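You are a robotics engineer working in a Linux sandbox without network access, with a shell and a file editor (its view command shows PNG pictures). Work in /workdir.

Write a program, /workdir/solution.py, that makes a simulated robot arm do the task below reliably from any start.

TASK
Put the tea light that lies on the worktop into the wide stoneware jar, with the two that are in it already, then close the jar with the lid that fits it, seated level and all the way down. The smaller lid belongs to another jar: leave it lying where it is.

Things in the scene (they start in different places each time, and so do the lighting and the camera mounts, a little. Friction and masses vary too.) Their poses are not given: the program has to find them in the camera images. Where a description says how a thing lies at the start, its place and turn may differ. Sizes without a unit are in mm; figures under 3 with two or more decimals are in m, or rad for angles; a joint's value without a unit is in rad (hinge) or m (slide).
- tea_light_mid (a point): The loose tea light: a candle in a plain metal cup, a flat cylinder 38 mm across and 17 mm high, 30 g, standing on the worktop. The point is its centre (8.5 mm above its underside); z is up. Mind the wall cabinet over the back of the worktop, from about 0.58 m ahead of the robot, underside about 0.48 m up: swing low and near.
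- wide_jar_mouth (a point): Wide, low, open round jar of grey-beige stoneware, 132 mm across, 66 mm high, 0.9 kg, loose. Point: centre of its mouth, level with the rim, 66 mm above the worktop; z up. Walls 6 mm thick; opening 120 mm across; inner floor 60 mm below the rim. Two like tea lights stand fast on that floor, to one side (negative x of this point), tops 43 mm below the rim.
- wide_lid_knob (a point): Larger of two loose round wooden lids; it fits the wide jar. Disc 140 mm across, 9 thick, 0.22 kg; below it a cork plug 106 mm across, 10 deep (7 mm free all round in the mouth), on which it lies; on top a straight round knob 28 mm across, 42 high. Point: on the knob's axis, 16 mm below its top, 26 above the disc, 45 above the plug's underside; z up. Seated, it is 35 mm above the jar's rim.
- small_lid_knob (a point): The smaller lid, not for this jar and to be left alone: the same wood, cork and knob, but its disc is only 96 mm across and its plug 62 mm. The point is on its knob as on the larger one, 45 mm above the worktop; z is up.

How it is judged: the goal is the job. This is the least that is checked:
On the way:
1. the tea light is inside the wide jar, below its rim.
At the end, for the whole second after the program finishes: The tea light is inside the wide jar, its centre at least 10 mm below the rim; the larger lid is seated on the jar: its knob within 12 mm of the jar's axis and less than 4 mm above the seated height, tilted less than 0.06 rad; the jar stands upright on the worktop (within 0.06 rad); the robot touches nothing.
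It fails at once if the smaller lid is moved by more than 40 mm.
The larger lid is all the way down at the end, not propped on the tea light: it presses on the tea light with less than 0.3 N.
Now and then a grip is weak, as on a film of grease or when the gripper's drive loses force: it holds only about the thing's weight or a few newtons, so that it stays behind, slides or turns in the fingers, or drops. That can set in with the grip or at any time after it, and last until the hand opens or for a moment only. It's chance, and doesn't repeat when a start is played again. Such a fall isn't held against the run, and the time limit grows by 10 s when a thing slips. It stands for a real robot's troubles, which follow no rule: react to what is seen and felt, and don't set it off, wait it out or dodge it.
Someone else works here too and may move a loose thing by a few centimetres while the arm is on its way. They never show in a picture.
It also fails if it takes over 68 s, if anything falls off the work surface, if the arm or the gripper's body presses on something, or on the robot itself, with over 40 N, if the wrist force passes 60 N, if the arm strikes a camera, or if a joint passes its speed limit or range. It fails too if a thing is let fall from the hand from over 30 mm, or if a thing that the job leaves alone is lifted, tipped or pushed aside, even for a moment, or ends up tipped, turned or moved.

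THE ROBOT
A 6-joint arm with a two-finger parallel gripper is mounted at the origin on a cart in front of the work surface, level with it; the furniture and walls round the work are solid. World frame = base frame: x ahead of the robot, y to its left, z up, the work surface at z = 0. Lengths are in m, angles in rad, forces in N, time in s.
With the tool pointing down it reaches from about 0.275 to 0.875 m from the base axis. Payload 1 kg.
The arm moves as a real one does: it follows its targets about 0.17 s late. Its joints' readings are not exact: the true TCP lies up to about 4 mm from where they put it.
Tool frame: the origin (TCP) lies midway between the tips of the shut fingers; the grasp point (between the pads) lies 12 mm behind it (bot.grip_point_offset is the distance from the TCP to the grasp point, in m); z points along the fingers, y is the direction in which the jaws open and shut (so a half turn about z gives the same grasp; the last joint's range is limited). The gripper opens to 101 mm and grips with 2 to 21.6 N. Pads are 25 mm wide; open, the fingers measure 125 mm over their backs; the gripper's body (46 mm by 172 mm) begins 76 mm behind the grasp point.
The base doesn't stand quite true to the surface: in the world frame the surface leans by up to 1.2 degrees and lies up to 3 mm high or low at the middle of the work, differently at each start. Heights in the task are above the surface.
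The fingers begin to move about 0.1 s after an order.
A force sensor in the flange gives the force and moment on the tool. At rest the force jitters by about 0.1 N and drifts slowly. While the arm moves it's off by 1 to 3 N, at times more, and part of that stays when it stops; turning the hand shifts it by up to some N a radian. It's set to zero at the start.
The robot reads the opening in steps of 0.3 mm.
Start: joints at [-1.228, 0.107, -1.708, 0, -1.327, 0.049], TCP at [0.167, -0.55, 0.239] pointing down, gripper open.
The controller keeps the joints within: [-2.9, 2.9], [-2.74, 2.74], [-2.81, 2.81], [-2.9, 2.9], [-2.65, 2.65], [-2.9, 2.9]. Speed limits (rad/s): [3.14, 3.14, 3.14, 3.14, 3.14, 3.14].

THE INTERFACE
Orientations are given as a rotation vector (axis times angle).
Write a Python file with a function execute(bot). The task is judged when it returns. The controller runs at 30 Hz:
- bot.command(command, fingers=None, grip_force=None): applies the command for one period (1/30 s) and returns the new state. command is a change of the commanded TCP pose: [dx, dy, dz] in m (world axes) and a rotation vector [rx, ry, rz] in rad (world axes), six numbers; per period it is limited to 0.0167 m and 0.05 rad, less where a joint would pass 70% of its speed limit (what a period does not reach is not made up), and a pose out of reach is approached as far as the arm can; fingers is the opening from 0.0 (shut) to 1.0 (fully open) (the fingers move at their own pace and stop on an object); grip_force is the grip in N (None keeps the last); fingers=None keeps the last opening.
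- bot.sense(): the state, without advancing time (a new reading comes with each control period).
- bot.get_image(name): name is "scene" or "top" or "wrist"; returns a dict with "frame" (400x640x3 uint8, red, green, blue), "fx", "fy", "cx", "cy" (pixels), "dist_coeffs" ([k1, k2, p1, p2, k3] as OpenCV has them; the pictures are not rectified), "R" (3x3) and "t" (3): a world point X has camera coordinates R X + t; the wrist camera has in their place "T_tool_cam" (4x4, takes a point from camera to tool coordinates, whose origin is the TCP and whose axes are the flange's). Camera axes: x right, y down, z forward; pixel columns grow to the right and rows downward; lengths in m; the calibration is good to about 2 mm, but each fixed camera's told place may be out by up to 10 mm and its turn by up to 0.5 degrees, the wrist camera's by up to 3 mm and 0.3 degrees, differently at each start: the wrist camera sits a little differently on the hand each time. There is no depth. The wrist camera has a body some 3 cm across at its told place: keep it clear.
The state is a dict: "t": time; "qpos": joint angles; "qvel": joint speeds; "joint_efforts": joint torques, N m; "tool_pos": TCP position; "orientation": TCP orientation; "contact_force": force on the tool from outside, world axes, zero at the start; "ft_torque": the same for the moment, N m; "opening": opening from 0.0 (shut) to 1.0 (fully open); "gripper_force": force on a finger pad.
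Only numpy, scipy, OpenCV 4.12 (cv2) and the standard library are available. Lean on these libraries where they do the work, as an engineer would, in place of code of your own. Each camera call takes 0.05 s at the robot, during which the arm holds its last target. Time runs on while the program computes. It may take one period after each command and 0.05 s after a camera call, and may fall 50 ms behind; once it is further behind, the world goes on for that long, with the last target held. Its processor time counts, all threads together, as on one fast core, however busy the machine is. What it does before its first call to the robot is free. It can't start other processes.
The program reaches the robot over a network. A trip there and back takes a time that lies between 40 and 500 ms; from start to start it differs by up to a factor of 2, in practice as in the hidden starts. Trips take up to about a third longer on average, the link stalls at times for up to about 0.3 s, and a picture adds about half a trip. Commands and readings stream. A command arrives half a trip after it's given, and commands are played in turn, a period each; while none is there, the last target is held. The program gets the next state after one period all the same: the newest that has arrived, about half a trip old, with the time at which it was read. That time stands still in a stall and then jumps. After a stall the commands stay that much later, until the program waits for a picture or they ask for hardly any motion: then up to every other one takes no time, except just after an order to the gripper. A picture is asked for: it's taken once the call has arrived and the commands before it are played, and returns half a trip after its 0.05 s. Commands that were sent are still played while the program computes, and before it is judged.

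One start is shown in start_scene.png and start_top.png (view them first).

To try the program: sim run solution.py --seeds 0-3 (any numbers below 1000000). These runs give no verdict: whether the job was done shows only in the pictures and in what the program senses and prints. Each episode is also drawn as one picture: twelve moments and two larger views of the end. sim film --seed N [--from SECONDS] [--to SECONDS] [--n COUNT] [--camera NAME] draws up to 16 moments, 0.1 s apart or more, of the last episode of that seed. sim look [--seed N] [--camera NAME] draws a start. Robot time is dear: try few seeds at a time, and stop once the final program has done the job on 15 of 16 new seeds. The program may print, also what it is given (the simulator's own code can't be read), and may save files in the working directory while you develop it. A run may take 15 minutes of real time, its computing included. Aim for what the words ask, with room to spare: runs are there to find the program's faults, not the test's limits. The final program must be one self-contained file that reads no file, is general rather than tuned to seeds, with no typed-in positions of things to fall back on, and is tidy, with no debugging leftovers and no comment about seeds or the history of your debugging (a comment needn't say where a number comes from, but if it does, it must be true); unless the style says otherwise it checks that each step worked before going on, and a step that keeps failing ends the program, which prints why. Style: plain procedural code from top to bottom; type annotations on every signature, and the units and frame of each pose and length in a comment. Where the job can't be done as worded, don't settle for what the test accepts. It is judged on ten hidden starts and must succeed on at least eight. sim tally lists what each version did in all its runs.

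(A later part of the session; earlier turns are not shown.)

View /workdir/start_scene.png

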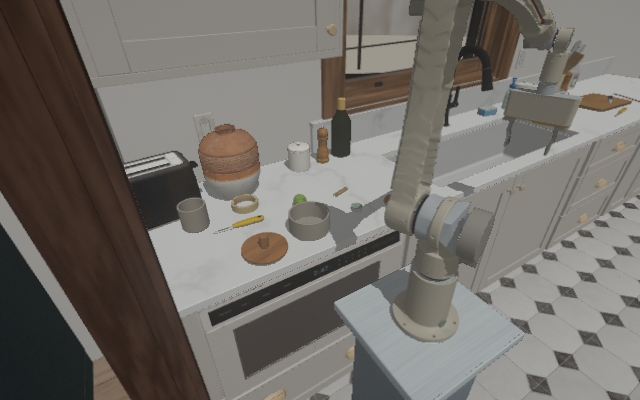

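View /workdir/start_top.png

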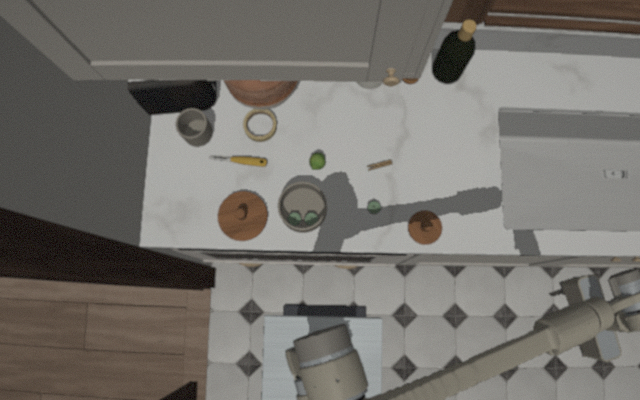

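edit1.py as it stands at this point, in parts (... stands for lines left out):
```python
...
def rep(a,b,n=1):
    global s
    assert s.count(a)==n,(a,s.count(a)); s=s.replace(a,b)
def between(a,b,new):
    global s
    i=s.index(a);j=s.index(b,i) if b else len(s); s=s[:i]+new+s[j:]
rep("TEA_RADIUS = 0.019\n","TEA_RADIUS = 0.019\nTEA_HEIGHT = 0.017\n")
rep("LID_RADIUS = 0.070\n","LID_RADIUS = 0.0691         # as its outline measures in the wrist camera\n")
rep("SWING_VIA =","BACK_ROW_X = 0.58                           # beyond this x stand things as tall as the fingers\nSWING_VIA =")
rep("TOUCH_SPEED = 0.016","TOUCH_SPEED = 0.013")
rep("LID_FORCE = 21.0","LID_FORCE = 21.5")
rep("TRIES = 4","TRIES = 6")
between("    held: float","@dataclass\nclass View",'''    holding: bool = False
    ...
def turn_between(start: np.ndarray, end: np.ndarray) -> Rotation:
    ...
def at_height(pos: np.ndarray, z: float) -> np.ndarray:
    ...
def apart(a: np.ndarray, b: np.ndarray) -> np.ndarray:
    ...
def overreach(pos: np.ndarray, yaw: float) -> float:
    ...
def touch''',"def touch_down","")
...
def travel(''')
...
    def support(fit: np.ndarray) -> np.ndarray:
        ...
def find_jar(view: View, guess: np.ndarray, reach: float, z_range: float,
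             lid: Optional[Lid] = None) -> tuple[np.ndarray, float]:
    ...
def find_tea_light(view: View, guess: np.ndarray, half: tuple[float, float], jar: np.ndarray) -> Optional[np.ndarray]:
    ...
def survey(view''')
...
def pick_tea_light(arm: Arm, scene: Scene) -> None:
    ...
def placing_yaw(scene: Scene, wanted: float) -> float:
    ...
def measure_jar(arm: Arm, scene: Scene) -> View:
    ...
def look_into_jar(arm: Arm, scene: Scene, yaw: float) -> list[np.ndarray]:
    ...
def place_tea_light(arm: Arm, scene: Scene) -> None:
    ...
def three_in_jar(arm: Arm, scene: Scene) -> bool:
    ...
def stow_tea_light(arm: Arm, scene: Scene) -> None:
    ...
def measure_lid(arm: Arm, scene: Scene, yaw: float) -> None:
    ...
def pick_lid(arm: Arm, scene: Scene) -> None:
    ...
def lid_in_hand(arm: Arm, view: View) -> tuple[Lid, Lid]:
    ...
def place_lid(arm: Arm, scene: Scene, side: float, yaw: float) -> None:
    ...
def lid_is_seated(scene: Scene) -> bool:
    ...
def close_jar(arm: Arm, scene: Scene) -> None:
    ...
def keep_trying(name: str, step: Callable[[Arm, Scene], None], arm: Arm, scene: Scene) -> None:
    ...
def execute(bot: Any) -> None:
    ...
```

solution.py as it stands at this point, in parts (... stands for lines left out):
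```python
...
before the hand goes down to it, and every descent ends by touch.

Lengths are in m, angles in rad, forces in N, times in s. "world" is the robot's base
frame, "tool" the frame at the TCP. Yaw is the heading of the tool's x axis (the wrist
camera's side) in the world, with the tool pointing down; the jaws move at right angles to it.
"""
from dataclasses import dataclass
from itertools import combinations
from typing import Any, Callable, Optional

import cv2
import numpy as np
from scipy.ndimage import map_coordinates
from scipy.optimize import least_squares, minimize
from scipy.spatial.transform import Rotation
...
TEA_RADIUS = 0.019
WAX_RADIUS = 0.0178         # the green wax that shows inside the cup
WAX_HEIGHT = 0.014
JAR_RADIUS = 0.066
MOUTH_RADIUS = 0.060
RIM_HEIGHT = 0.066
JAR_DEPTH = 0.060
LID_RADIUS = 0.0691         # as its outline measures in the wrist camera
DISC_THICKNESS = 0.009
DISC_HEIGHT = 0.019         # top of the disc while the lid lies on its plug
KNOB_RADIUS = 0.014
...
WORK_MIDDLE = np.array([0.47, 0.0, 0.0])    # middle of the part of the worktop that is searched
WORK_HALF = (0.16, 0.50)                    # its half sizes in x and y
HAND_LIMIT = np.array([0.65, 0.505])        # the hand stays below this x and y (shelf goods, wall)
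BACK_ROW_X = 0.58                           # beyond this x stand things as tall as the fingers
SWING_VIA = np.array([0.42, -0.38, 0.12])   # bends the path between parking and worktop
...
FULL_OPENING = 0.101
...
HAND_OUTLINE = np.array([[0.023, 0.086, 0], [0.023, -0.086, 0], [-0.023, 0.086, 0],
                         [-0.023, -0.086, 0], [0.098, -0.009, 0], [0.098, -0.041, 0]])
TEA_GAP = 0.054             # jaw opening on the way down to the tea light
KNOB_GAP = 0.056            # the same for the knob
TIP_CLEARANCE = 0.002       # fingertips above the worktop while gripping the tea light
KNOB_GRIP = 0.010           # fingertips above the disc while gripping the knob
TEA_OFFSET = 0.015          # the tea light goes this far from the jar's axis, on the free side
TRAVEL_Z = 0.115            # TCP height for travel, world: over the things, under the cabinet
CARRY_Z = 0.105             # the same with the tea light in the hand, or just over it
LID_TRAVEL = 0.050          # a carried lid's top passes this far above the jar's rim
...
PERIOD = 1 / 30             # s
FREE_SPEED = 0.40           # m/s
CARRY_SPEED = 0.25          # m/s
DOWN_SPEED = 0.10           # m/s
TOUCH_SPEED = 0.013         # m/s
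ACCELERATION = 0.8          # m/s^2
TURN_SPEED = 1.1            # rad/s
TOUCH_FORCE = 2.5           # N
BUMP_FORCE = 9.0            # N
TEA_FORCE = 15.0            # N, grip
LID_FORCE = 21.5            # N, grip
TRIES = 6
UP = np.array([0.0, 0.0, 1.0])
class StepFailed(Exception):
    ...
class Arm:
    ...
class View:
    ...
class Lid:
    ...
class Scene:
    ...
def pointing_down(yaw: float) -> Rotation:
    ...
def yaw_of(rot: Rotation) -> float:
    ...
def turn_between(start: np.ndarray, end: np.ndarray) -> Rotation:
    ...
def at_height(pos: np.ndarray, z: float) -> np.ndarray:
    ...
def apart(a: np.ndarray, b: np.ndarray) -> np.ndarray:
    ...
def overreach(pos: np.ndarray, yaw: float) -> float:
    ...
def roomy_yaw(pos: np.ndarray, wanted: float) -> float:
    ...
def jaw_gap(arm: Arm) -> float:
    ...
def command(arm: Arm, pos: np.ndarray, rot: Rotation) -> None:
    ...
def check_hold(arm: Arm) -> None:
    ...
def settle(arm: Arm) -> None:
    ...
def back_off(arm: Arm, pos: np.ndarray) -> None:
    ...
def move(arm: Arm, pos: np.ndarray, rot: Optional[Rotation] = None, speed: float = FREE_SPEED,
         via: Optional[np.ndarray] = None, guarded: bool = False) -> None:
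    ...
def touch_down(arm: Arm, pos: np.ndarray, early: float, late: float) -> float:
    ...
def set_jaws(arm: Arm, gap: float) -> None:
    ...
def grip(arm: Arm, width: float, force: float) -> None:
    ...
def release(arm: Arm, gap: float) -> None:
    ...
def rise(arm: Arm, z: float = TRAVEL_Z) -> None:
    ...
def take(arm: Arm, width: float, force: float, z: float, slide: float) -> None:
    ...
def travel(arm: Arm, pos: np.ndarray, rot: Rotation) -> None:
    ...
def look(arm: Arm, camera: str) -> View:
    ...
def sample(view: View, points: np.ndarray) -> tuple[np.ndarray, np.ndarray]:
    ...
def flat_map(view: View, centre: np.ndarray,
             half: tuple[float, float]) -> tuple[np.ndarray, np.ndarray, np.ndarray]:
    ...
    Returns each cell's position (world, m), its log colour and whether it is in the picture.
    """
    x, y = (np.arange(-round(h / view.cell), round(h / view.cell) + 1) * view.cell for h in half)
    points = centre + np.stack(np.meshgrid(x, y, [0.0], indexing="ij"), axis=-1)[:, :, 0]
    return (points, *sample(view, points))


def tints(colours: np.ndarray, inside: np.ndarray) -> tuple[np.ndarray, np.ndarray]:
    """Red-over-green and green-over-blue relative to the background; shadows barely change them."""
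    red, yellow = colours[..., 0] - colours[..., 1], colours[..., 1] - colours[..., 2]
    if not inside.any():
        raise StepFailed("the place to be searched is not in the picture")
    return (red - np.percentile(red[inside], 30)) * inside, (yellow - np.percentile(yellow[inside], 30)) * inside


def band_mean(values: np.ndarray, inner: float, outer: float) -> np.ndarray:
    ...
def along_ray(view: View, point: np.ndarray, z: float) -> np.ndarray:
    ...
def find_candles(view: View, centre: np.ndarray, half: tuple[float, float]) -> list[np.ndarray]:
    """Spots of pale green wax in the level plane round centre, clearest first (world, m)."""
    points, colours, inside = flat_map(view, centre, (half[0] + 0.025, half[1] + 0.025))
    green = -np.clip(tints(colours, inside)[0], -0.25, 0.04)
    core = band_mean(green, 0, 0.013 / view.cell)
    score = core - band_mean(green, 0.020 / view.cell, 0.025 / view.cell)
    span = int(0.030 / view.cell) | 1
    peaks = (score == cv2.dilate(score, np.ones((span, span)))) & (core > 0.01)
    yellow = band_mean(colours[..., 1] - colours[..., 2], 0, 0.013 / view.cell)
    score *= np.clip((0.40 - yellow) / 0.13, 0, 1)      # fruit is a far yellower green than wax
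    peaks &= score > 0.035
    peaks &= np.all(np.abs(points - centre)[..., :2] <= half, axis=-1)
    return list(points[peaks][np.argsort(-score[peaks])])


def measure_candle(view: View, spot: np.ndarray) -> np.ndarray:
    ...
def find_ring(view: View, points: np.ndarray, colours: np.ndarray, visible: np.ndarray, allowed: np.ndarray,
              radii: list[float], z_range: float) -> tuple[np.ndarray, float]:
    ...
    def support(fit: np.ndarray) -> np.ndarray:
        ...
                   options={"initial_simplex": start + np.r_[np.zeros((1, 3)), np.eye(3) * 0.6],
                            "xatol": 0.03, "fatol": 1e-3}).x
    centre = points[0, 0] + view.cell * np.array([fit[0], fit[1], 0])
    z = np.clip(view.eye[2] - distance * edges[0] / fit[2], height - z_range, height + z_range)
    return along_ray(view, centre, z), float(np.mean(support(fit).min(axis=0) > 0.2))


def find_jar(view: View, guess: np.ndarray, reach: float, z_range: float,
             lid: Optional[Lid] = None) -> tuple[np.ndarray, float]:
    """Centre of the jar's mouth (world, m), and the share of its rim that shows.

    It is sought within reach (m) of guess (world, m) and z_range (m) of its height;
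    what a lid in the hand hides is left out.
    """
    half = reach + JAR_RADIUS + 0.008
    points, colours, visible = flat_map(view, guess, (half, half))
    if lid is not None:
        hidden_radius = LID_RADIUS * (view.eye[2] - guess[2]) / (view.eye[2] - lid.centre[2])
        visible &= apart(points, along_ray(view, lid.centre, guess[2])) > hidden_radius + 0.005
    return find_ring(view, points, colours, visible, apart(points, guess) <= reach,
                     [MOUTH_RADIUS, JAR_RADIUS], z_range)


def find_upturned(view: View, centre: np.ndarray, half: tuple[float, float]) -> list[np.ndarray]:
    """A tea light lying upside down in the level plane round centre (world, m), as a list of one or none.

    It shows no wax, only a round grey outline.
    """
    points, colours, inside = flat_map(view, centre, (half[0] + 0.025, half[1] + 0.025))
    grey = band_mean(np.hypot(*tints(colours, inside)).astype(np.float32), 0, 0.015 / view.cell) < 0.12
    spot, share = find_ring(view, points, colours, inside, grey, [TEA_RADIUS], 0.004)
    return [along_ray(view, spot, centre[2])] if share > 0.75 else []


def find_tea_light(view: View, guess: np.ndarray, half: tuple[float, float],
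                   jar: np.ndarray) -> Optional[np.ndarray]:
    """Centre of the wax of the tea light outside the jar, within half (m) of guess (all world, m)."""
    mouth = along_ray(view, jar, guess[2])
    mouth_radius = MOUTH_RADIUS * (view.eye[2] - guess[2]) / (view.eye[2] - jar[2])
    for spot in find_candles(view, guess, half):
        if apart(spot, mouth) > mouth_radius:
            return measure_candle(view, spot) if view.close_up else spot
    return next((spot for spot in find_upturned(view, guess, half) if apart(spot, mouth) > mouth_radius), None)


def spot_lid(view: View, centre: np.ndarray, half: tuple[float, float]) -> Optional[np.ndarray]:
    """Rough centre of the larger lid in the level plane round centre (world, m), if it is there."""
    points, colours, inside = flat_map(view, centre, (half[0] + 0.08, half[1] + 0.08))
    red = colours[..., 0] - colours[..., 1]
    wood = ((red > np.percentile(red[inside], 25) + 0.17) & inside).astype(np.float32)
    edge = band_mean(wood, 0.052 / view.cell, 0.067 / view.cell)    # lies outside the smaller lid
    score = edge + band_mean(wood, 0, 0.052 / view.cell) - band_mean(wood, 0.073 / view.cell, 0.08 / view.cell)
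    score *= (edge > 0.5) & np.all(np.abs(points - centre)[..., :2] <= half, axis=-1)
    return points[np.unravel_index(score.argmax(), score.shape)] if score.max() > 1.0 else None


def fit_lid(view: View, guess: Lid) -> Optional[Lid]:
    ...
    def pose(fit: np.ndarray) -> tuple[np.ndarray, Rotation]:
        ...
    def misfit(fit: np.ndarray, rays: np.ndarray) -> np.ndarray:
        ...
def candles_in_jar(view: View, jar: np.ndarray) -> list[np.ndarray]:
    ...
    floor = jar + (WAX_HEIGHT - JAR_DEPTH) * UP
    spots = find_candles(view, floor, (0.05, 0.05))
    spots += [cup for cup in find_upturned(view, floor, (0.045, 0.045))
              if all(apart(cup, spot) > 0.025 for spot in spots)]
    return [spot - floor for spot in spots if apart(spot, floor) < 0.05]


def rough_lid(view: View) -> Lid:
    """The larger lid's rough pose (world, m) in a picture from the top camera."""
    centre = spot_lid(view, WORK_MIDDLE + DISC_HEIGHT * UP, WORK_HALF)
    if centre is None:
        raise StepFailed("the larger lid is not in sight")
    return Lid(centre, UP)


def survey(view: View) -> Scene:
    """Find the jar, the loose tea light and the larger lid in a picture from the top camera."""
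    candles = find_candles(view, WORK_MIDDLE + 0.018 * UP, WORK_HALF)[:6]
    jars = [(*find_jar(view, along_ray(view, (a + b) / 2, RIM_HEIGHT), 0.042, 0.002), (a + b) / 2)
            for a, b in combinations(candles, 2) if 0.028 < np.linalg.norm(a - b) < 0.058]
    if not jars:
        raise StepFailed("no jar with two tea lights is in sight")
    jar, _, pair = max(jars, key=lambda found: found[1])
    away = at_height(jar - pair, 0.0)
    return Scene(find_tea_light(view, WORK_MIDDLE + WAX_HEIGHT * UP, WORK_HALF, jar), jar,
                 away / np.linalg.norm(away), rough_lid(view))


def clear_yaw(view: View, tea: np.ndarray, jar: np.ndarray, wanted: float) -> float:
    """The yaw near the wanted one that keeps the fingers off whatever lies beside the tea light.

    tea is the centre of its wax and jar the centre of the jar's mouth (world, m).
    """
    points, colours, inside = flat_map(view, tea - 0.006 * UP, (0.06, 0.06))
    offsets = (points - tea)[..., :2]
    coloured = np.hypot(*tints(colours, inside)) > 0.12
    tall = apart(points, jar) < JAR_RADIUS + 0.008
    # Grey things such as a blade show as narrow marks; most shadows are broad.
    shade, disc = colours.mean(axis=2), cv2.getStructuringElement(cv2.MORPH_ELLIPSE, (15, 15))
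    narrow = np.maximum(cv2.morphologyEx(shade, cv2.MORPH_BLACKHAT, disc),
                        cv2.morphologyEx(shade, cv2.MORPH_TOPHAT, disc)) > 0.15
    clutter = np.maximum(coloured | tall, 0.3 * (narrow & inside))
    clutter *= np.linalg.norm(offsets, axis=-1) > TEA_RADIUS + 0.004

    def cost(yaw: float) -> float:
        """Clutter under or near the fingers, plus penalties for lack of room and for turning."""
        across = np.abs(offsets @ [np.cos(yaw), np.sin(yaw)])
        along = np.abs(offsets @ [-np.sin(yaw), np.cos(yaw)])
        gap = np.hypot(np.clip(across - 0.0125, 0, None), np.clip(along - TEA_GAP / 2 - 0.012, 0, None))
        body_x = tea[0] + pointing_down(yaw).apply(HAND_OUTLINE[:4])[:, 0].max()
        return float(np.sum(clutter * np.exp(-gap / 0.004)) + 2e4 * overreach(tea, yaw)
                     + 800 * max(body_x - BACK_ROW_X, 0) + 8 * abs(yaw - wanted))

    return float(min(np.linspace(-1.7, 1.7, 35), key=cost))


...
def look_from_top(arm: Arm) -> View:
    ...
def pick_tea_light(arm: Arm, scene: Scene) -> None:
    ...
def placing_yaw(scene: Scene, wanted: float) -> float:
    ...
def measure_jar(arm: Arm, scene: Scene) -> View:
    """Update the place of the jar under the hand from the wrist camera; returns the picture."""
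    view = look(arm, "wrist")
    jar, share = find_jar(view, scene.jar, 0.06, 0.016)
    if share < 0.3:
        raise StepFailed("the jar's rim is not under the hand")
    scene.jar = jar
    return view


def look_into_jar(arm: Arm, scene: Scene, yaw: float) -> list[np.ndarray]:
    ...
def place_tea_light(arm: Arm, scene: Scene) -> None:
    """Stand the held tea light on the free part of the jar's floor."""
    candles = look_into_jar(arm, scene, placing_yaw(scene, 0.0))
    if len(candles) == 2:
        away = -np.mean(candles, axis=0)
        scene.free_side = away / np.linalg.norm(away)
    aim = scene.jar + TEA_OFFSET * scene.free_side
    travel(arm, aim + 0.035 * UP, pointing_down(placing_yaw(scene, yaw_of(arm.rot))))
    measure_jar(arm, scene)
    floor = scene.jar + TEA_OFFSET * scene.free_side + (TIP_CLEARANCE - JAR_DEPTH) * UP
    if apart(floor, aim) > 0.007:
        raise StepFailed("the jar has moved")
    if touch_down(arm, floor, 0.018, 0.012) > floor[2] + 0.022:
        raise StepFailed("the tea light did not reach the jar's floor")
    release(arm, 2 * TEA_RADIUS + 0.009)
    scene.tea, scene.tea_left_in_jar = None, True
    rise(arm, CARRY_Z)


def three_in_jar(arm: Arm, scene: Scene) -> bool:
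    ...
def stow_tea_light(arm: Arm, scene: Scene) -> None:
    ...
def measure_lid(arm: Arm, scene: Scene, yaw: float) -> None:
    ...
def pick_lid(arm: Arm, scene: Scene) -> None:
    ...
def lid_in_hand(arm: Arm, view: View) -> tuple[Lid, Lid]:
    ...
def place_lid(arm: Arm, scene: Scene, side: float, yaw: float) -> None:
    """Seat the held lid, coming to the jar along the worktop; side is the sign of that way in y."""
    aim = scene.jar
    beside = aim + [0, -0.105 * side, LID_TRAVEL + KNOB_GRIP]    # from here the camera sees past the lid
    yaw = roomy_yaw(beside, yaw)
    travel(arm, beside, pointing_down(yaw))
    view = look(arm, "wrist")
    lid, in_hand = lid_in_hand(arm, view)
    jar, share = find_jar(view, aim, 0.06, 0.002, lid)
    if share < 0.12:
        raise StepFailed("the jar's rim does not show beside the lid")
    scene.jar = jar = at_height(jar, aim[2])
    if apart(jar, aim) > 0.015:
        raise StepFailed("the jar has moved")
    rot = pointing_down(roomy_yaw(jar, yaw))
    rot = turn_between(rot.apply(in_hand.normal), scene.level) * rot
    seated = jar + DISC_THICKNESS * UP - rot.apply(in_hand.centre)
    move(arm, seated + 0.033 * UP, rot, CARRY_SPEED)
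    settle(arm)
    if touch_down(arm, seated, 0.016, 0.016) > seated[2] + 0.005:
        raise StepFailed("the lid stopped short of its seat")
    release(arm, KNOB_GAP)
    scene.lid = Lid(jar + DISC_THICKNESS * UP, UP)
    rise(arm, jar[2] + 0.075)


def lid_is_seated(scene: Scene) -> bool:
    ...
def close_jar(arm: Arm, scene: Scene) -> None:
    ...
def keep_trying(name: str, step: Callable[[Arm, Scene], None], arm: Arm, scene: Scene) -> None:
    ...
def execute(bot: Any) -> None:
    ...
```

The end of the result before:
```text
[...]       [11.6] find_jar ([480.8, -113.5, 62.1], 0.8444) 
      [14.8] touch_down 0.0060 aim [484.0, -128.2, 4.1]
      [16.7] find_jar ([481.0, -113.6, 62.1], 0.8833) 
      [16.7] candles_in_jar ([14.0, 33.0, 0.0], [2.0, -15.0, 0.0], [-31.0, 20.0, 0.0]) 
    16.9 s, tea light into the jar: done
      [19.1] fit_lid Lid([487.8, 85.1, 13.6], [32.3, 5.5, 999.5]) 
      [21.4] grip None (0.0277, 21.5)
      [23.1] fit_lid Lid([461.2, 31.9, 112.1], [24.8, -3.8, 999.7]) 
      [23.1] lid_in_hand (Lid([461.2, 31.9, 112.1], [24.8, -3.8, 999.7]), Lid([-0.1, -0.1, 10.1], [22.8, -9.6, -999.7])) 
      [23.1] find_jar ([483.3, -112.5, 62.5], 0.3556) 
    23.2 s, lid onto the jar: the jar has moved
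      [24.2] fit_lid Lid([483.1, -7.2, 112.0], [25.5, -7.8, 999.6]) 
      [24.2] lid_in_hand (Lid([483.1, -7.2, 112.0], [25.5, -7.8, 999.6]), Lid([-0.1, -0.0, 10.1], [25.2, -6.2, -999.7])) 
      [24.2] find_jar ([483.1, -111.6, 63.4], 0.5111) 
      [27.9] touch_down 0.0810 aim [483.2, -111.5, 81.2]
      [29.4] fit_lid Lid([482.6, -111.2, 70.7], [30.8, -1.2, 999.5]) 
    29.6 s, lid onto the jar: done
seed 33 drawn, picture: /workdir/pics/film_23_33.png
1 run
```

```bash
cd /workdir; cp solution.py old.py; cat > edit3.py <<'E'
exec(open('edit1.py').read().split('rep("TEA_RADIUS')[0])
rep("from itertools import combinations\n","")
between("def find_jar","def find_upturned",'''def find_jar(view: View, guess: np.ndarray, half: tuple[float, float], z_range: float,
             lid: Optional[Lid] = None) -> tuple[np.ndarray, float]:
    """Centre of the jar's mouth (world, m), and the share of its rim that shows.

    It is sought within half (m, in x and y) of guess (world, m) and z_range (m) of its height;
    what a lid in the hand hides is left out.
    """
    points, colours, visible = flat_map(view, guess, (half[0] + 0.075, half[1] + 0.075))
    if lid is not None:
        hidden_radius = LID_RADIUS * (view.eye[2] - guess[2]) / (view.eye[2] - lid.centre[2])
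        visible &= apart(points, along_ray(view, lid.centre, guess[2])) > hidden_radius + 0.005
    return find_ring(view, points, colours, visible, within(points, guess, half),
                     [MOUTH_RADIUS, JAR_RADIUS], z_range)


''')
rep("def tints(",'''def within(points: np.ndarray, centre: np.ndarray, half: tuple[float, float]) -> np.ndarray:
    """Which points lie within half (m, in x and y) of centre (world, m)."""
    return np.all(np.abs(points - centre)[..., :2] <= half, axis=-1)


def tints(''')
rep("    peaks &= score > 0.035\n    peaks &= np.all(np.abs(points - centre)[..., :2] <= half, axis=-1)\n","    peaks &= (score > 0.035) & within(points, centre, half)\n")
rep("(edge > 0.5) & np.all(np.abs(points - centre)[..., :2] <= half, axis=-1)","(edge > 0.5) & within(points, centre, half)")
rep("find_jar(view, scene.jar, 0.06, 0.016)","find_jar(view, scene.jar, (0.06, 0.06), 0.016)")
rep("find_jar(view, aim, 0.06, 0.002, lid)","find_jar(view, aim, (0.06, 0.06), 0.002, lid)")
between("    mouth = along_ray(view, jar","def spot_lid",'''    spots = [spot for spot in find_candles(view, guess, half) if apart(spot, jar) > MOUTH_RADIUS]
    if spots and view.close_up:
        return measure_candle(view, min(spots, key=lambda spot: apart(spot, guess)))
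    spots = spots or [cup for cup in find_upturned(view, guess, half) if apart(cup, jar) > MOUTH_RADIUS]
    return spots[0] if spots else None


''')
between("    candles = find_candles(view, WORK_MIDDLE","def clear_yaw",'''    jar, share = find_jar(view, WORK_MIDDLE + RIM_HEIGHT * UP, WORK_HALF, 0.002)
    if share < 0.5:
        raise StepFailed("the jar is not in sight")
    return Scene(find_tea_light(view, WORK_MIDDLE + WAX_HEIGHT * UP, WORK_HALF, jar), jar,
                 away_from(candles_in_jar(view, jar)), rough_lid(view))


''')
rep("def rough_lid(",'''def away_from(candles: list[np.ndarray]) -> np.ndarray:
    """Level unit vector (world) away from candles at these offsets (world, m) from the jar's axis."""
    x, y, _ = -sum(candles, np.zeros(3))
    heading = np.arctan2(y, x)
    return np.array([np.cos(heading), np.sin(heading), 0.0])


def rough_lid(''')
rep('''    if len(candles) == 2:
        away = -np.mean(candles, axis=0)
        scene.free_side = away / np.linalg.norm(away)
''','''    if not candles:
        raise StepFailed("the two tea lights in the jar do not show")
    scene.free_side = away_from(candles[:2])
''')
open('solution.py','w').write(s)
E
python3 edit3.py; cat > t3.py <<'E'
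exec(open('t1.py').read().split("o=[]")[0])
import old as O
sh=[]
for k,im in enumerate(vs):
    v=S.look(S.Arm(B(im),{},0,0,0,0),'top');t=time.time();a=S.survey(v);t=time.time()-t;b=O.survey(v)
    sh.append(S.find_jar(v, S.WORK_MIDDLE + S.RIM_HEIGHT * S.UP, S.WORK_HALF, 0.002)[1])
    if a.tea is None or S.apart(a.jar,b.jar)>.003 or S.apart(a.tea,b.tea)>.003 or a.free_side@b.free_side<.97: print(k,a,b)
print(np.sort(sh)[:5],t)
E
python3 t3.py 73; cat solution.py
```

```text
30 Scene(tea=array([0.43 , 0.04 , 0.014]), jar=array([ 0.40148346, -0.27456267,  0.068     ]), free_side=array([-1.0000000e+00, -1.2246468e-16,  0.0000000e+00]), lid=Lid(centre=array([ 0.408, -0.286,  0.019]), normal=array([0., 0., 1.])), level=None, tea_left_in_jar=False) Scene(tea=array([0.508, 0.184, 0.014]), jar=array([0.42711813, 0.00361295, 0.064     ]), free_side=array([-0.68209636, -0.7312623 ,  0.        ]), lid=Lid(centre=array([ 0.408, -0.286,  0.019]), normal=array([0., 0., 1.])), level=None, tea_left_in_jar=False)
32 Scene(tea=array([0.496, 0.23 , 0.014]), jar=array([0.42261794, 0.03144244, 0.064     ]), free_side=array([-0.15282427, -0.98825338,  0.        ]), lid=Lid(centre=array([ 0.408, -0.332,  0.019]), normal=array([0., 0., 1.])), level=None, tea_left_in_jar=False) Scene(tea=array([0.496, 0.23 , 0.014]), jar=array([0.42243446, 0.03139865, 0.064     ]), free_side=array([ 0.56394635, -0.82581143,  0.        ]), lid=Lid(centre=array([ 0.408, -0.332,  0.019]), normal=array([0., 0., 1.])), level=None, tea_left_in_jar=False)
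52 Scene(tea=array([0.504, 0.168, 0.014]), jar=array([0.39462528, 0.26724035, 0.068     ]), free_side=array([0.11970875, 0.99280905, 0.        ]), lid=Lid(centre=array([ 0.416, -0.028,  0.019]), normal=array([0., 0., 1.])), level=None, tea_left_in_jar=False) Scene(tea=array([0.504, 0.168, 0.014]), jar=array([0.39481019, 0.26700345, 0.068     ]), free_side=array([-0.55047975,  0.83484851,  0.        ]), lid=Lid(centre=array([ 0.416, -0.028,  0.019]), normal=array([0., 0., 1.])), level=None, tea_left_in_jar=False)
70 Scene(tea=array([0.516, 0.278, 0.014]), jar=array([ 0.45061243, -0.27808917,  0.068     ]), free_side=array([-0.97926042,  0.2026056 ,  0.        ]), lid=Lid(centre=array([ 0.41 , -0.024,  0.019]), normal=array([0., 0., 1.])), level=None, tea_left_in_jar=False) Scene(tea=array([0.516, 0.278, 0.014]), jar=array([ 0.45358183, -0.28297235,  0.064     ]), free_side=array([-0.99395837,  0.10975773,  0.        ]), lid=Lid(centre=array([ 0.41 , -0.024,  0.019]), normal=array([0., 0., 1.])), level=None, tea_left_in_jar=False)
71 Scene(tea=None, jar=array([ 0.42502658, -0.07204796,  0.064     ]), free_side=array([ 0.41665471, -0.90906482,  0.        ]), lid=Lid(centre=array([0.452, 0.36 , 0.019]), normal=array([0., 0., 1.])), level=None, tea_left_in_jar=False) Scene(tea=None, jar=array([ 0.42507667, -0.0721482 ,  0.064     ]), free_side=array([ 0.38510111, -0.92287439,  0.        ]), lid=Lid(centre=array([0.452, 0.36 , 0.019]), normal=array([0., 0., 1.])), level=None, tea_left_in_jar=False)
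[0.85555556 0.85555556 0.86666667 0.88333333 0.89444444] 0.4447040557861328
"""Put the loose tea light into the wide jar, then close the jar with the larger lid.

The top camera finds the things roughly; the wrist camera measures each one again just
before the hand goes down to it, and every descent ends by touch.

Lengths are in m, angles in rad, forces in N, times in s. "world" is the robot's base
frame, "tool" the frame at the TCP. Yaw is the heading of the tool's x axis (the wrist
camera's side) in the world, with the tool pointing down; the jaws move at right angles to it.
"""
from dataclasses import dataclass
from typing import Any, Callable, Optional

import cv2
import numpy as np
from scipy.ndimage import map_coordinates
from scipy.optimize import least_squares, minimize
from scipy.spatial.transform import Rotation

# Sizes of the things, m; heights are above the worktop.
TEA_RADIUS = 0.019
WAX_RADIUS = 0.0178         # the green wax that shows inside the cup
WAX_HEIGHT = 0.014
JAR_RADIUS = 0.066
MOUTH_RADIUS = 0.060
RIM_HEIGHT = 0.066
JAR_DEPTH = 0.060
LID_RADIUS = 0.0691         # as its outline measures in the wrist camera
DISC_THICKNESS = 0.009
DISC_HEIGHT = 0.019         # top of the disc while the lid lies on its plug
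KNOB_RADIUS = 0.014

# The room, world frame, m.
WORK_MIDDLE = np.array([0.47, 0.0, 0.0])    # middle of the part of the worktop that is searched
WORK_HALF = (0.16, 0.50)                    # its half sizes in x and y
HAND_LIMIT = np.array([0.65, 0.505])        # the hand stays below this x and y (shelf goods, wall)
BACK_ROW_X = 0.58                           # beyond this x stand things as tall as the fingers
SWING_VIA = np.array([0.42, -0.38, 0.12])   # bends the path between parking and worktop

# The hand, m.
FULL_OPENING = 0.101
# Outermost points of the gripper's body and the wrist camera, tool frame.
HAND_OUTLINE = np.array([[0.023, 0.086, 0], [0.023, -0.086, 0], [-0.023, 0.086, 0],
                         [-0.023, -0.086, 0], [0.098, -0.009, 0], [0.098, -0.041, 0]])
TEA_GAP = 0.054             # jaw opening on the way down to the tea light
KNOB_GAP = 0.056            # the same for the knob
TIP_CLEARANCE = 0.002       # fingertips above the worktop while gripping the tea light
KNOB_GRIP = 0.010           # fingertips above the disc while gripping the knob
TEA_OFFSET = 0.015          # the tea light goes this far from the jar's axis, on the free side
TRAVEL_Z = 0.115            # TCP height for travel, world: over the things, under the cabinet
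CARRY_Z = 0.105             # the same with the tea light in the hand, or just over it
LID_TRAVEL = 0.050          # a carried lid's top passes this far above the jar's rim

# Motion.
PERIOD = 1 / 30             # s
FREE_SPEED = 0.40           # m/s
CARRY_SPEED = 0.25          # m/s
DOWN_SPEED = 0.10           # m/s
TOUCH_SPEED = 0.013         # m/s
ACCELERATION = 0.8          # m/s^2
TURN_SPEED = 1.1            # rad/s
TOUCH_FORCE = 2.5           # N
BUMP_FORCE = 9.0            # N
TEA_FORCE = 15.0            # N, grip
LID_FORCE = 21.5            # N, grip
TRIES = 6
UP = np.array([0.0, 0.0, 1.0])


class StepFailed(Exception):
    """A step did not have the effect it should have had."""


@dataclass
class Arm:
    bot: Any
    state: dict             # newest reading
    pos: np.ndarray         # commanded TCP position, world, m
    rot: Rotation           # commanded TCP orientation, tool to world
    park_pos: np.ndarray    # TCP position out of the top camera's way, world, m
    park_rot: Rotation      # TCP orientation there, tool to world
    holding: bool = False
    lost_at: Optional[np.ndarray] = None    # TCP position where a thing slipped out, world, m


@dataclass
class View:
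    log_rgb: np.ndarray     # logarithm of the undistorted picture
    matrix: np.ndarray      # 3x4 projection from world (m) to pixels
    eye: np.ndarray         # camera position, world, m
    cell: float             # side of a cell in flat maps made from this picture, m
    close_up: bool          # near enough to tell a thing's distance from its size


@dataclass
class Lid:
    centre: np.ndarray      # centre of the disc's top face, m (world unless said otherwise)
    normal: np.ndarray      # unit vector along the knob, same frame


@dataclass
class Scene:
    """Where the things were last seen: world, m."""
    tea: Optional[np.ndarray]   # centre of the loose tea light's wax; None if it is not in sight
    jar: np.ndarray             # centre of the jar's mouth
    free_side: np.ndarray       # level unit vector in the jar, away from the two fixed tea lights
    lid: Optional[Lid]          # None if it is not in sight
    level: Optional[np.ndarray] = None      # the lid's normal as it lay on the worktop
    tea_left_in_jar: bool = False           # the tea light left the fingers over the jar's mouth


# ---------------------------------------------------------------- motion

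def pointing_down(yaw: float) -> Rotation:
    """Tool orientation (tool to world) with the fingers straight down."""
    return Rotation.from_euler("xz", [np.pi, yaw])


def yaw_of(rot: Rotation) -> float:
    """The yaw of a tool orientation (tool to world)."""
    return float(rot.as_euler("xyz")[2])


def turn_between(start: np.ndarray, end: np.ndarray) -> Rotation:
    """The shortest rotation that takes one unit vector to another."""
    return Rotation.align_vectors([end], [start])[0]


def at_height(pos: np.ndarray, z: float) -> np.ndarray:
    """The point at height z over pos (world, m)."""
    return np.array([pos[0], pos[1], z])


def apart(a: np.ndarray, b: np.ndarray) -> np.ndarray:
    """Level distance (m) between points or arrays of points (world, m)."""
    return np.linalg.norm((a - b)[..., :2], axis=-1)


def overreach(pos: np.ndarray, yaw: float) -> float:
    """How far (m) the hand sticks out past HAND_LIMIT with the TCP at pos (world, m)."""
    outline = pos + pointing_down(yaw).apply(HAND_OUTLINE)
    return float(np.clip(outline[:, :2] - HAND_LIMIT, 0, None).max())


def roomy_yaw(pos: np.ndarray, wanted: float) -> float:
    """The yaw nearest to the wanted one that leaves the hand room at pos (world, m)."""
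    yaws = np.append(wanted, np.linspace(-1.7, 1.7, 35))
    return float(min(yaws, key=lambda yaw: 500 * overreach(pos, yaw) + abs(yaw - wanted)))


def jaw_gap(arm: Arm) -> float:
    """Present opening of the jaws, m."""
    return arm.state["opening"] * FULL_OPENING


def command(arm: Arm, pos: np.ndarray, rot: Rotation) -> None:
    """Command a TCP pose (world, m) for one period."""
    arm.state = arm.bot.command(np.r_[pos - arm.pos, (rot * arm.rot.inv()).as_rotvec()])
    arm.pos, arm.rot = pos, rot


def check_hold(arm: Arm) -> None:
    """Fail if the jaws have closed on nothing where they held a thing."""
    if arm.holding and jaw_gap(arm) < 0.012:
        arm.holding, arm.lost_at = False, np.array(arm.state["tool_pos"])
        raise StepFailed("it slipped out of the fingers")


def settle(arm: Arm) -> None:
    """Wait until the arm is at rest, and take that pose as the commanded one."""
    still = 0
    for count in range(60):
        before = arm.state["t"]
        command(arm, arm.pos, arm.rot)
        if arm.state["t"] > before:
            arrived = np.linalg.norm(arm.state["tool_pos"] - arm.pos) < 0.002 or count > 25
            still = still + 1 if arrived and np.abs(arm.state["qvel"]).max() < 0.015 else 0
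        if still >= 2:
            break
    if np.linalg.norm(arm.state["tool_pos"] - arm.pos) > 0.002:
        arm.pos = np.array(arm.state["tool_pos"])
    arm.rot = Rotation.from_rotvec(arm.state["orientation"])
    check_hold(arm)


def back_off(arm: Arm, pos: np.ndarray) -> None:
    """Bring the commanded TCP position to pos (world, m) as fast as the controller allows."""
    periods = int(np.linalg.norm(pos - arm.pos) / 0.008) + 1
    for point in np.linspace(arm.pos, pos, periods + 1)[1:]:
        command(arm, point, arm.rot)


def move(arm: Arm, pos: np.ndarray, rot: Optional[Rotation] = None, speed: float = FREE_SPEED,
         via: Optional[np.ndarray] = None, guarded: bool = False) -> None:
    """Move the TCP to pos (world, m): straight, or bent towards via (world, m).

    A guarded move fails when something pushes up against the hand.
    """
    start_rot = arm.rot
    turn = np.zeros(3) if rot is None else (rot * start_rot.inv()).as_rotvec()
    if rot is not None and abs(yaw_of(rot) - yaw_of(start_rot)) > np.pi:
        turn *= 1 - 2 * np.pi / np.linalg.norm(turn)    # by way of yaw 0, for the last joint's range
    via = (arm.pos + pos) / 2 if via is None else via
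    u = np.linspace(0, 1, 40)[:, None]
    path = (1 - u) ** 2 * arm.pos + 2 * u * (1 - u) * via + u ** 2 * pos
    along = np.r_[0, np.cumsum(np.linalg.norm(np.diff(path, axis=0), axis=1) + 1e-9)]
    length = max(along[-1], np.linalg.norm(turn) * speed / TURN_SPEED, 1e-4)
    ramp = min(speed / ACCELERATION, np.sqrt(length / ACCELERATION))
    periods = int((length / (ACCELERATION * ramp) + ramp) / PERIOD) + 2
    times = (np.arange(periods) + 0.5) * PERIOD
    pace = np.minimum(np.minimum(times, times[::-1]), ramp)
    rest_force = arm.state["contact_force"][2]
    for share in np.cumsum(pace) / pace.sum():
        point = np.array([np.interp(share * along[-1], along, axis) for axis in path.T])
        command(arm, point, Rotation.from_rotvec(turn * share) * start_rot)
        check_hold(arm)
        if guarded and arm.state["contact_force"][2] - rest_force > BUMP_FORCE:
            back_off(arm, arm.state["tool_pos"] + 0.005 * UP)
            raise StepFailed("the hand met something on its way down")


def touch_down(arm: Arm, pos: np.ndarray, early: float, late: float) -> float:
    """Go down to pos (world, m), feeling for contact from `early` above to `late` below it (m).

    Returns the TCP height at contact (world, m) and leaves the hand there, not pressing.
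    """
    move(arm, pos + early * UP, speed=DOWN_SPEED, guarded=True)
    forces = [arm.state["contact_force"][2]] * 16
    lowest = pos[2] - late
    for _ in range(int((early + late) / (TOUCH_SPEED * PERIOD)) + 12):
        command(arm, at_height(pos, max(lowest, arm.pos[2] - TOUCH_SPEED * PERIOD)), arm.rot)
        check_hold(arm)
        forces.append(arm.state["contact_force"][2])
        if min(forces[-2:]) - np.median(forces[-18:-5]) > TOUCH_FORCE:
            height = float(arm.state["tool_pos"][2])
            back_off(arm, at_height(pos, height + 0.001))
            settle(arm)
            return height
    raise StepFailed("nothing was felt where the hand should have touched down")


def set_jaws(arm: Arm, gap: float) -> None:
    """Start the empty jaws moving to an opening (m)."""
    arm.state = arm.bot.command(np.zeros(6), fingers=gap / FULL_OPENING)


def grip(arm: Arm, width: float, force: float) -> None:
    """Close the jaws with a force (N) and check that they stop on a thing of this width (m)."""
    arm.state = arm.bot.command(np.zeros(6), fingers=0.0, grip_force=force)
    start, gaps = jaw_gap(arm), []
    for _ in range(60):
        before = arm.state["t"]
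        command(arm, arm.pos, arm.rot)
        if arm.state["t"] > before:
            gaps.append(jaw_gap(arm))
        if len(gaps) > 5 and gaps[-1] < start - 0.003 and np.ptp(gaps[-5:]) < 0.0005:
            break
    if abs(jaw_gap(arm) - width) > 0.005:
        raise StepFailed(f"the jaws stopped at {jaw_gap(arm) * 1000:.0f} mm")
    arm.holding = True


def release(arm: Arm, gap: float) -> None:
    """Open the jaws to gap (m) and wait for them."""
    arm.holding = False
    set_jaws(arm, gap)
    for _ in range(60):
        command(arm, arm.pos, arm.rot)
        if jaw_gap(arm) > gap - 0.003:
            return
    raise StepFailed("the jaws did not open")


def rise(arm: Arm, z: float = TRAVEL_Z) -> None:
    """Lift the TCP straight up to at least height z (world, m)."""
    if arm.pos[2] < z - 0.002:
        move(arm, at_height(arm.pos, z), speed=CARRY_SPEED)


def take(arm: Arm, width: float, force: float, z: float, slide: float) -> None:
    """Grip the thing between the jaws (width in m, force in N) and lift it to TCP height z (world, m).

    If the pad force has faded on the way up, the thing is set back and gripped afresh;
    slide is how far (m) it may then hang lower in the fingers.
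    """
    start = arm.pos
    for _ in range(TRIES):
        grip(arm, width, force)
< truncated lines 294-518 >
...tolerance in ((0.020, 0.002), (0.010, 0.001), (0.006, 0.0004)):     # m
        centre, tilt = pose(fit)
        radii = LID_RADIUS + np.arange(-band, band, 0.0004)
        points = centre + tilt.apply(spokes)[:, None] * radii[:, None]
        colours, inside = sample(view, points)
        red = colours[..., 0] - colours[..., 1]
        fall = -np.gradient(cv2.GaussianBlur(red, (0, 0), sigmaX=1.5, sigmaY=0.01), axis=1) * inside
        rows, edge = np.arange(len(angles)), fall.argmax(axis=1)
        good = (fall[rows, edge] > 0.02) & inside[rows, np.minimum(edge + 4, len(radii) - 1)]
        if good.sum() < 30:
            return None
        rays = points[rows, edge][good] - view.eye
        fit = least_squares(misfit, fit, args=(rays,), loss="cauchy", f_scale=tolerance,
                            x_scale=[0.001] * 3 + [0.02] * 2, max_nfev=20).x
    if np.sum(np.abs(misfit(fit, rays)) < 0.001) < 0.4 * len(angles):
        return None
    centre, tilt = pose(fit)
    return Lid(centre, tilt.apply(UP))


def candles_in_jar(view: View, jar: np.ndarray) -> list[np.ndarray]:
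    """Level offsets (world, m) from the jar's axis of the tea lights that show on its floor."""
    floor = jar + (WAX_HEIGHT - JAR_DEPTH) * UP
    spots = find_candles(view, floor, (0.05, 0.05))
    spots += [cup for cup in find_upturned(view, floor, (0.045, 0.045))
              if all(apart(cup, spot) > 0.025 for spot in spots)]
    return [spot - floor for spot in spots if apart(spot, floor) < 0.05]


def away_from(candles: list[np.ndarray]) -> np.ndarray:
    """Level unit vector (world) away from candles at these offsets (world, m) from the jar's axis."""
    x, y, _ = -sum(candles, np.zeros(3))
    heading = np.arctan2(y, x)
    return np.array([np.cos(heading), np.sin(heading), 0.0])


def rough_lid(view: View) -> Lid:
    """The larger lid's rough pose (world, m) in a picture from the top camera."""
    centre = spot_lid(view, WORK_MIDDLE + DISC_HEIGHT * UP, WORK_HALF)
    if centre is None:
        raise StepFailed("the larger lid is not in sight")
    return Lid(centre, UP)


def survey(view: View) -> Scene:
    """Find the jar, the loose tea light and the larger lid in a picture from the top camera."""
    jar, share = find_jar(view, WORK_MIDDLE + RIM_HEIGHT * UP, WORK_HALF, 0.002)
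    if share < 0.5:
        raise StepFailed("the jar is not in sight")
    return Scene(find_tea_light(view, WORK_MIDDLE + WAX_HEIGHT * UP, WORK_HALF, jar), jar,
                 away_from(candles_in_jar(view, jar)), rough_lid(view))


def clear_yaw(view: View, tea: np.ndarray, jar: np.ndarray, wanted: float) -> float:
    """The yaw near the wanted one that keeps the fingers off whatever lies beside the tea light.

    tea is the centre of its wax and jar the centre of the jar's mouth (world, m).
    """
    points, colours, inside = flat_map(view, tea - 0.006 * UP, (0.06, 0.06))
    offsets = (points - tea)[..., :2]
    coloured = np.hypot(*tints(colours, inside)) > 0.12
    tall = apart(points, jar) < JAR_RADIUS + 0.008
    # Grey things such as a blade show as narrow marks; most shadows are broad.
    shade, disc = colours.mean(axis=2), cv2.getStructuringElement(cv2.MORPH_ELLIPSE, (15, 15))
    narrow = np.maximum(cv2.morphologyEx(shade, cv2.MORPH_BLACKHAT, disc),
                        cv2.morphologyEx(shade, cv2.MORPH_TOPHAT, disc)) > 0.15
    clutter = np.maximum(coloured | tall, 0.3 * (narrow & inside))
    clutter *= np.linalg.norm(offsets, axis=-1) > TEA_RADIUS + 0.004

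    def cost(yaw: float) -> float:
        """Clutter under or near the fingers, plus penalties for lack of room and for turning."""
        across = np.abs(offsets @ [np.cos(yaw), np.sin(yaw)])
        along = np.abs(offsets @ [-np.sin(yaw), np.cos(yaw)])
        gap = np.hypot(np.clip(across - 0.0125, 0, None), np.clip(along - TEA_GAP / 2 - 0.012, 0, None))
        body_x = tea[0] + pointing_down(yaw).apply(HAND_OUTLINE[:4])[:, 0].max()
        return float(np.sum(clutter * np.exp(-gap / 0.004)) + 2e4 * overreach(tea, yaw)
                     + 800 * max(body_x - BACK_ROW_X, 0) + 8 * abs(yaw - wanted))

    return float(min(np.linspace(-1.7, 1.7, 35), key=cost))


# ---------------------------------------------------------------- the job

def look_from_top(arm: Arm) -> View:
    """Take the empty hand out of the top camera's way and take its picture."""
    if np.linalg.norm(arm.pos - arm.park_pos) > 0.05:
        rise(arm)
        move(arm, arm.park_pos, arm.park_rot, via=SWING_VIA)
    return look(arm, "top")


def pick_tea_light(arm: Arm, scene: Scene) -> None:
    """Grip the loose tea light low down and lift it."""
    yaw = roomy_yaw(scene.tea, 0.0)
    rot = pointing_down(yaw)
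    set_jaws(arm, FULL_OPENING)
    travel(arm, at_height(scene.tea - rot.apply([0.03, 0, 0]), TRAVEL_Z), rot)
    view = look(arm, "wrist")
    scene.tea = aim = find_tea_light(view, scene.tea, (0.08, 0.10), scene.jar)
    if aim is None:
        raise StepFailed("the tea light is not under the hand")
    yaw = clear_yaw(view, aim, scene.jar, yaw)
    set_jaws(arm, TEA_GAP)
    travel(arm, at_height(aim, CARRY_Z), pointing_down(yaw))
    scene.tea = tea = find_tea_light(look(arm, "wrist"), aim, (0.06, 0.06), scene.jar)
    if tea is None or apart(tea, aim) > 0.010:
        raise StepFailed("the tea light has moved")
    worktop = touch_down(arm, tea - WAX_HEIGHT * UP, 0.014, 0.015)
    if worktop > tea[2] - 0.002:
        raise StepFailed("the fingers came down on something")
    move(arm, at_height(tea, worktop + TIP_CLEARANCE))
    take(arm, 2 * TEA_RADIUS, TEA_FORCE, CARRY_Z, 0.010)


def placing_yaw(scene: Scene, wanted: float) -> float:
    """The yaw near the wanted one that puts the jaws about square to the jar's free side."""
    heading = np.arctan2(scene.free_side[1], scene.free_side[0])
    bearing = np.arctan2(scene.jar[1], scene.jar[0])
    yaws = (heading + np.pi * np.arange(-2, 3)[:, None] + [0.0, -0.2, 0.2]).ravel()
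    yaws = yaws[(np.abs(yaws) < 2.4) & (np.abs(yaws - bearing) < 2.7)]      # the last joint's range
    return float(min(yaws, key=lambda yaw: 500 * overreach(scene.jar, yaw) + abs(yaw - wanted)
                     + 3 * abs(np.sin(yaw - heading))))


def measure_jar(arm: Arm, scene: Scene) -> View:
    """Update the place of the jar under the hand from the wrist camera; returns the picture."""
    view = look(arm, "wrist")
    jar, share = find_jar(view, scene.jar, (0.06, 0.06), 0.016)
    if share < 0.3:
        raise StepFailed("the jar's rim is not under the hand")
    scene.jar = jar
    return view


def look_into_jar(arm: Arm, scene: Scene, yaw: float) -> list[np.ndarray]:
    """Go over the jar, measure it, and return its candles' offsets from its axis (world, m)."""
    rot = pointing_down(yaw)
    travel(arm, at_height(scene.jar - rot.apply([0.03, 0, 0]), CARRY_Z), rot)
    return candles_in_jar(measure_jar(arm, scene), scene.jar)


def place_tea_light(arm: Arm, scene: Scene) -> None:
    """Stand the held tea light on the free part of the jar's floor."""
    candles = look_into_jar(arm, scene, placing_yaw(scene, 0.0))
    if not candles:
        raise StepFailed("the two tea lights in the jar do not show")
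    scene.free_side = away_from(candles[:2])
    aim = scene.jar + TEA_OFFSET * scene.free_side
    travel(arm, aim + 0.035 * UP, pointing_down(placing_yaw(scene, yaw_of(arm.rot))))
    measure_jar(arm, scene)
    floor = scene.jar + TEA_OFFSET * scene.free_side + (TIP_CLEARANCE - JAR_DEPTH) * UP
    if apart(floor, aim) > 0.007:
        raise StepFailed("the jar has moved")
    if touch_down(arm, floor, 0.018, 0.012) > floor[2] + 0.022:
        raise StepFailed("the tea light did not reach the jar's floor")
    release(arm, 2 * TEA_RADIUS + 0.009)
    scene.tea, scene.tea_left_in_jar = None, True
    rise(arm, CARRY_Z)


def three_in_jar(arm: Arm, scene: Scene) -> bool:
    """Whether a look into the jar shows three tea lights."""
    return len(look_into_jar(arm, scene, roomy_yaw(scene.jar, yaw_of(arm.rot)))) >= 3


def stow_tea_light(arm: Arm, scene: Scene) -> None:
    """Get the tea light into the jar, from wherever an earlier try has left it."""
    if arm.lost_at is not None:
        scene.tea, arm.lost_at = at_height(arm.lost_at, WAX_HEIGHT), None
        scene.tea_left_in_jar = bool(apart(scene.tea, scene.jar) < JAR_RADIUS + 0.02)
        if scene.tea_left_in_jar and three_in_jar(arm, scene):
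            return
    if scene.tea is None:
        scene.tea = find_tea_light(look_from_top(arm), WORK_MIDDLE + WAX_HEIGHT * UP, WORK_HALF, scene.jar)
    if scene.tea is None:
        if three_in_jar(arm, scene):
            return
        if scene.tea_left_in_jar:
            print("The tea light's wax does not show; it went down in the jar and is not on the worktop.")
            return
        raise StepFailed("the tea light is not in sight")
    if not arm.holding:
        pick_tea_light(arm, scene)
    place_tea_light(arm, scene)
    if not three_in_jar(arm, scene):
        raise StepFailed("the jar does not show three tea lights")


def measure_lid(arm: Arm, scene: Scene, yaw: float) -> None:
    """Go over the lid, following it if it has moved, and update its pose from the wrist camera."""
    for _ in range(3):
        aim, scene.lid = scene.lid.centre, None
        near_jar = apart(aim, scene.jar) < JAR_RADIUS + LID_RADIUS      # it may lie on the rim
        height = scene.jar[2] + 0.075 if near_jar else TRAVEL_Z
        travel(arm, at_height(aim, height), pointing_down(roomy_yaw(aim, yaw)))
        view = look(arm, "wrist")
        for z in [aim[2], 0.045, RIM_HEIGHT + DISC_THICKNESS, DISC_HEIGHT]:
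            spot = spot_lid(view, at_height(aim, z), (0.08, 0.08))
            if scene.lid is None and spot is not None:
                scene.lid = fit_lid(view, Lid(spot, UP))
        if scene.lid is None:
            raise StepFailed("the lid is not under the hand")
        if apart(scene.lid.centre, aim) < 0.025:
            return
    raise StepFailed("the lid does not stay in one place")


def pick_lid(arm: Arm, scene: Scene) -> None:
    """Grip the knob of the lid under the hand, along its axis, and lift it."""
    lid = scene.lid
    axis = lid.normal if lid.normal[2] < np.cos(0.06) else UP
    rot = turn_between(UP, axis) * pointing_down(roomy_yaw(lid.centre, yaw_of(arm.rot)))
    move(arm, lid.centre + 0.058 * axis, rot, CARRY_SPEED)
    move(arm, lid.centre + KNOB_GRIP * axis, speed=DOWN_SPEED, guarded=True)
    settle(arm)
    take(arm, 2 * KNOB_RADIUS, LID_FORCE, scene.jar[2] + LID_TRAVEL + KNOB_GRIP, 0.022)


def lid_in_hand(arm: Arm, view: View) -> tuple[Lid, Lid]:
    """The held lid's pose in the world and in the tool frame (m)."""
    pos, rot = arm.state["tool_pos"], Rotation.from_rotvec(arm.state["orientation"])
    for drop in (KNOB_GRIP, KNOB_GRIP + 0.02):      # it may have slid down in the fingers
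        below = pos + rot.apply([0, 0, drop])
        spot = spot_lid(view, below, (0.02, 0.02))
        lid = fit_lid(view, Lid(below if spot is None else spot, rot.apply(-UP)))
        if lid is not None:
            return lid, Lid(rot.inv().apply(lid.centre - pos), rot.inv().apply(lid.normal))
    raise StepFailed("the lid does not show in the hand")


def place_lid(arm: Arm, scene: Scene, side: float, yaw: float) -> None:
    """Seat the held lid, coming to the jar along the worktop; side is the sign of that way in y."""
    aim = scene.jar
    beside = aim + [0, -0.105 * side, LID_TRAVEL + KNOB_GRIP]    # from here the camera sees past the lid
    yaw = roomy_yaw(beside, yaw)
    travel(arm, beside, pointing_down(yaw))
    view = look(arm, "wrist")
    lid, in_hand = lid_in_hand(arm, view)
    jar, share = find_jar(view, aim, (0.06, 0.06), 0.002, lid)
    if share < 0.12:
        raise StepFailed("the jar's rim does not show beside the lid")
    scene.jar = jar = at_height(jar, aim[2])
    if apart(jar, aim) > 0.015:
        raise StepFailed("the jar has moved")
    rot = pointing_down(roomy_yaw(jar, yaw))
    rot = turn_between(rot.apply(in_hand.normal), scene.level) * rot
    seated = jar + DISC_THICKNESS * UP - rot.apply(in_hand.centre)
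    move(arm, seated + 0.033 * UP, rot, CARRY_SPEED)
    settle(arm)
    if touch_down(arm, seated, 0.016, 0.016) > seated[2] + 0.005:
        raise StepFailed("the lid stopped short of its seat")
    release(arm, KNOB_GAP)
    scene.lid = Lid(jar + DISC_THICKNESS * UP, UP)
    rise(arm, jar[2] + 0.075)


def lid_is_seated(scene: Scene) -> bool:
    """Whether the lid was last seen level, centred on the jar and all the way down."""
    seat = scene.jar + DISC_THICKNESS * UP      # world, m
    return bool(apart(scene.lid.centre, seat) < 0.011 and -0.008 < scene.lid.centre[2] - seat[2] < 0.004
                and scene.lid.normal @ scene.level > np.cos(0.04))


def close_jar(arm: Arm, scene: Scene) -> None:
    """Get the larger lid onto the jar, from wherever an earlier try has left it."""
    if arm.lost_at is not None:
        scene.lid, arm.lost_at = Lid(at_height(arm.lost_at, DISC_HEIGHT), UP), None
    if scene.lid is None:
        scene.lid = rough_lid(look_from_top(arm))
    way = scene.jar[1] - scene.lid.centre[1]    # world y, m
    side = float(np.copysign(1, way if abs(way) > 0.05 and abs(scene.jar[1]) < 0.3 else scene.jar[1]))
    yaw = 0.55 * side
    if not arm.holding:
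        set_jaws(arm, KNOB_GAP)
        measure_lid(arm, scene, yaw)
        if scene.level is None:
            scene.level = scene.lid.normal if scene.lid.normal[2] > np.cos(0.05) else UP
        if lid_is_seated(scene):
            return
        pick_lid(arm, scene)
    place_lid(arm, scene, side, yaw)
    measure_lid(arm, scene, yaw)
    if not lid_is_seated(scene):
        raise StepFailed("the lid does not sit level in the jar's mouth")


def keep_trying(name: str, step: Callable[[Arm, Scene], None], arm: Arm, scene: Scene) -> None:
    """Repeat a step until it has worked, taking the hand back up after each failure."""
    for attempt in range(TRIES):
        try:
            if attempt:
                if not arm.holding:
                    release(arm, TEA_GAP)
                rise(arm, CARRY_Z)
            step(arm, scene)
            print(f"{arm.state['t']:.1f} s, {name}: done")
            return
        except StepFailed as failure:
            print(f"{arm.state['t']:.1f} s, {name}: {failure}")
    raise StepFailed(f"{name} failed {TRIES} times")


def execute(bot: Any) -> None:
    """Do the whole job; print the reason if it has to be given up."""
    state = bot.sense()
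    pos, rot = np.array(state["tool_pos"]), Rotation.from_rotvec(state["orientation"])    # world, m
    arm = Arm(bot, state, pos, rot, pos, rot)
    try:
        scene = survey(look_from_top(arm))
        keep_trying("tea light into the jar", stow_tea_light, arm, scene)
        keep_trying("lid onto the jar", close_jar, arm, scene)
    except StepFailed as failure:
        print(f"Giving up: {failure}")
```

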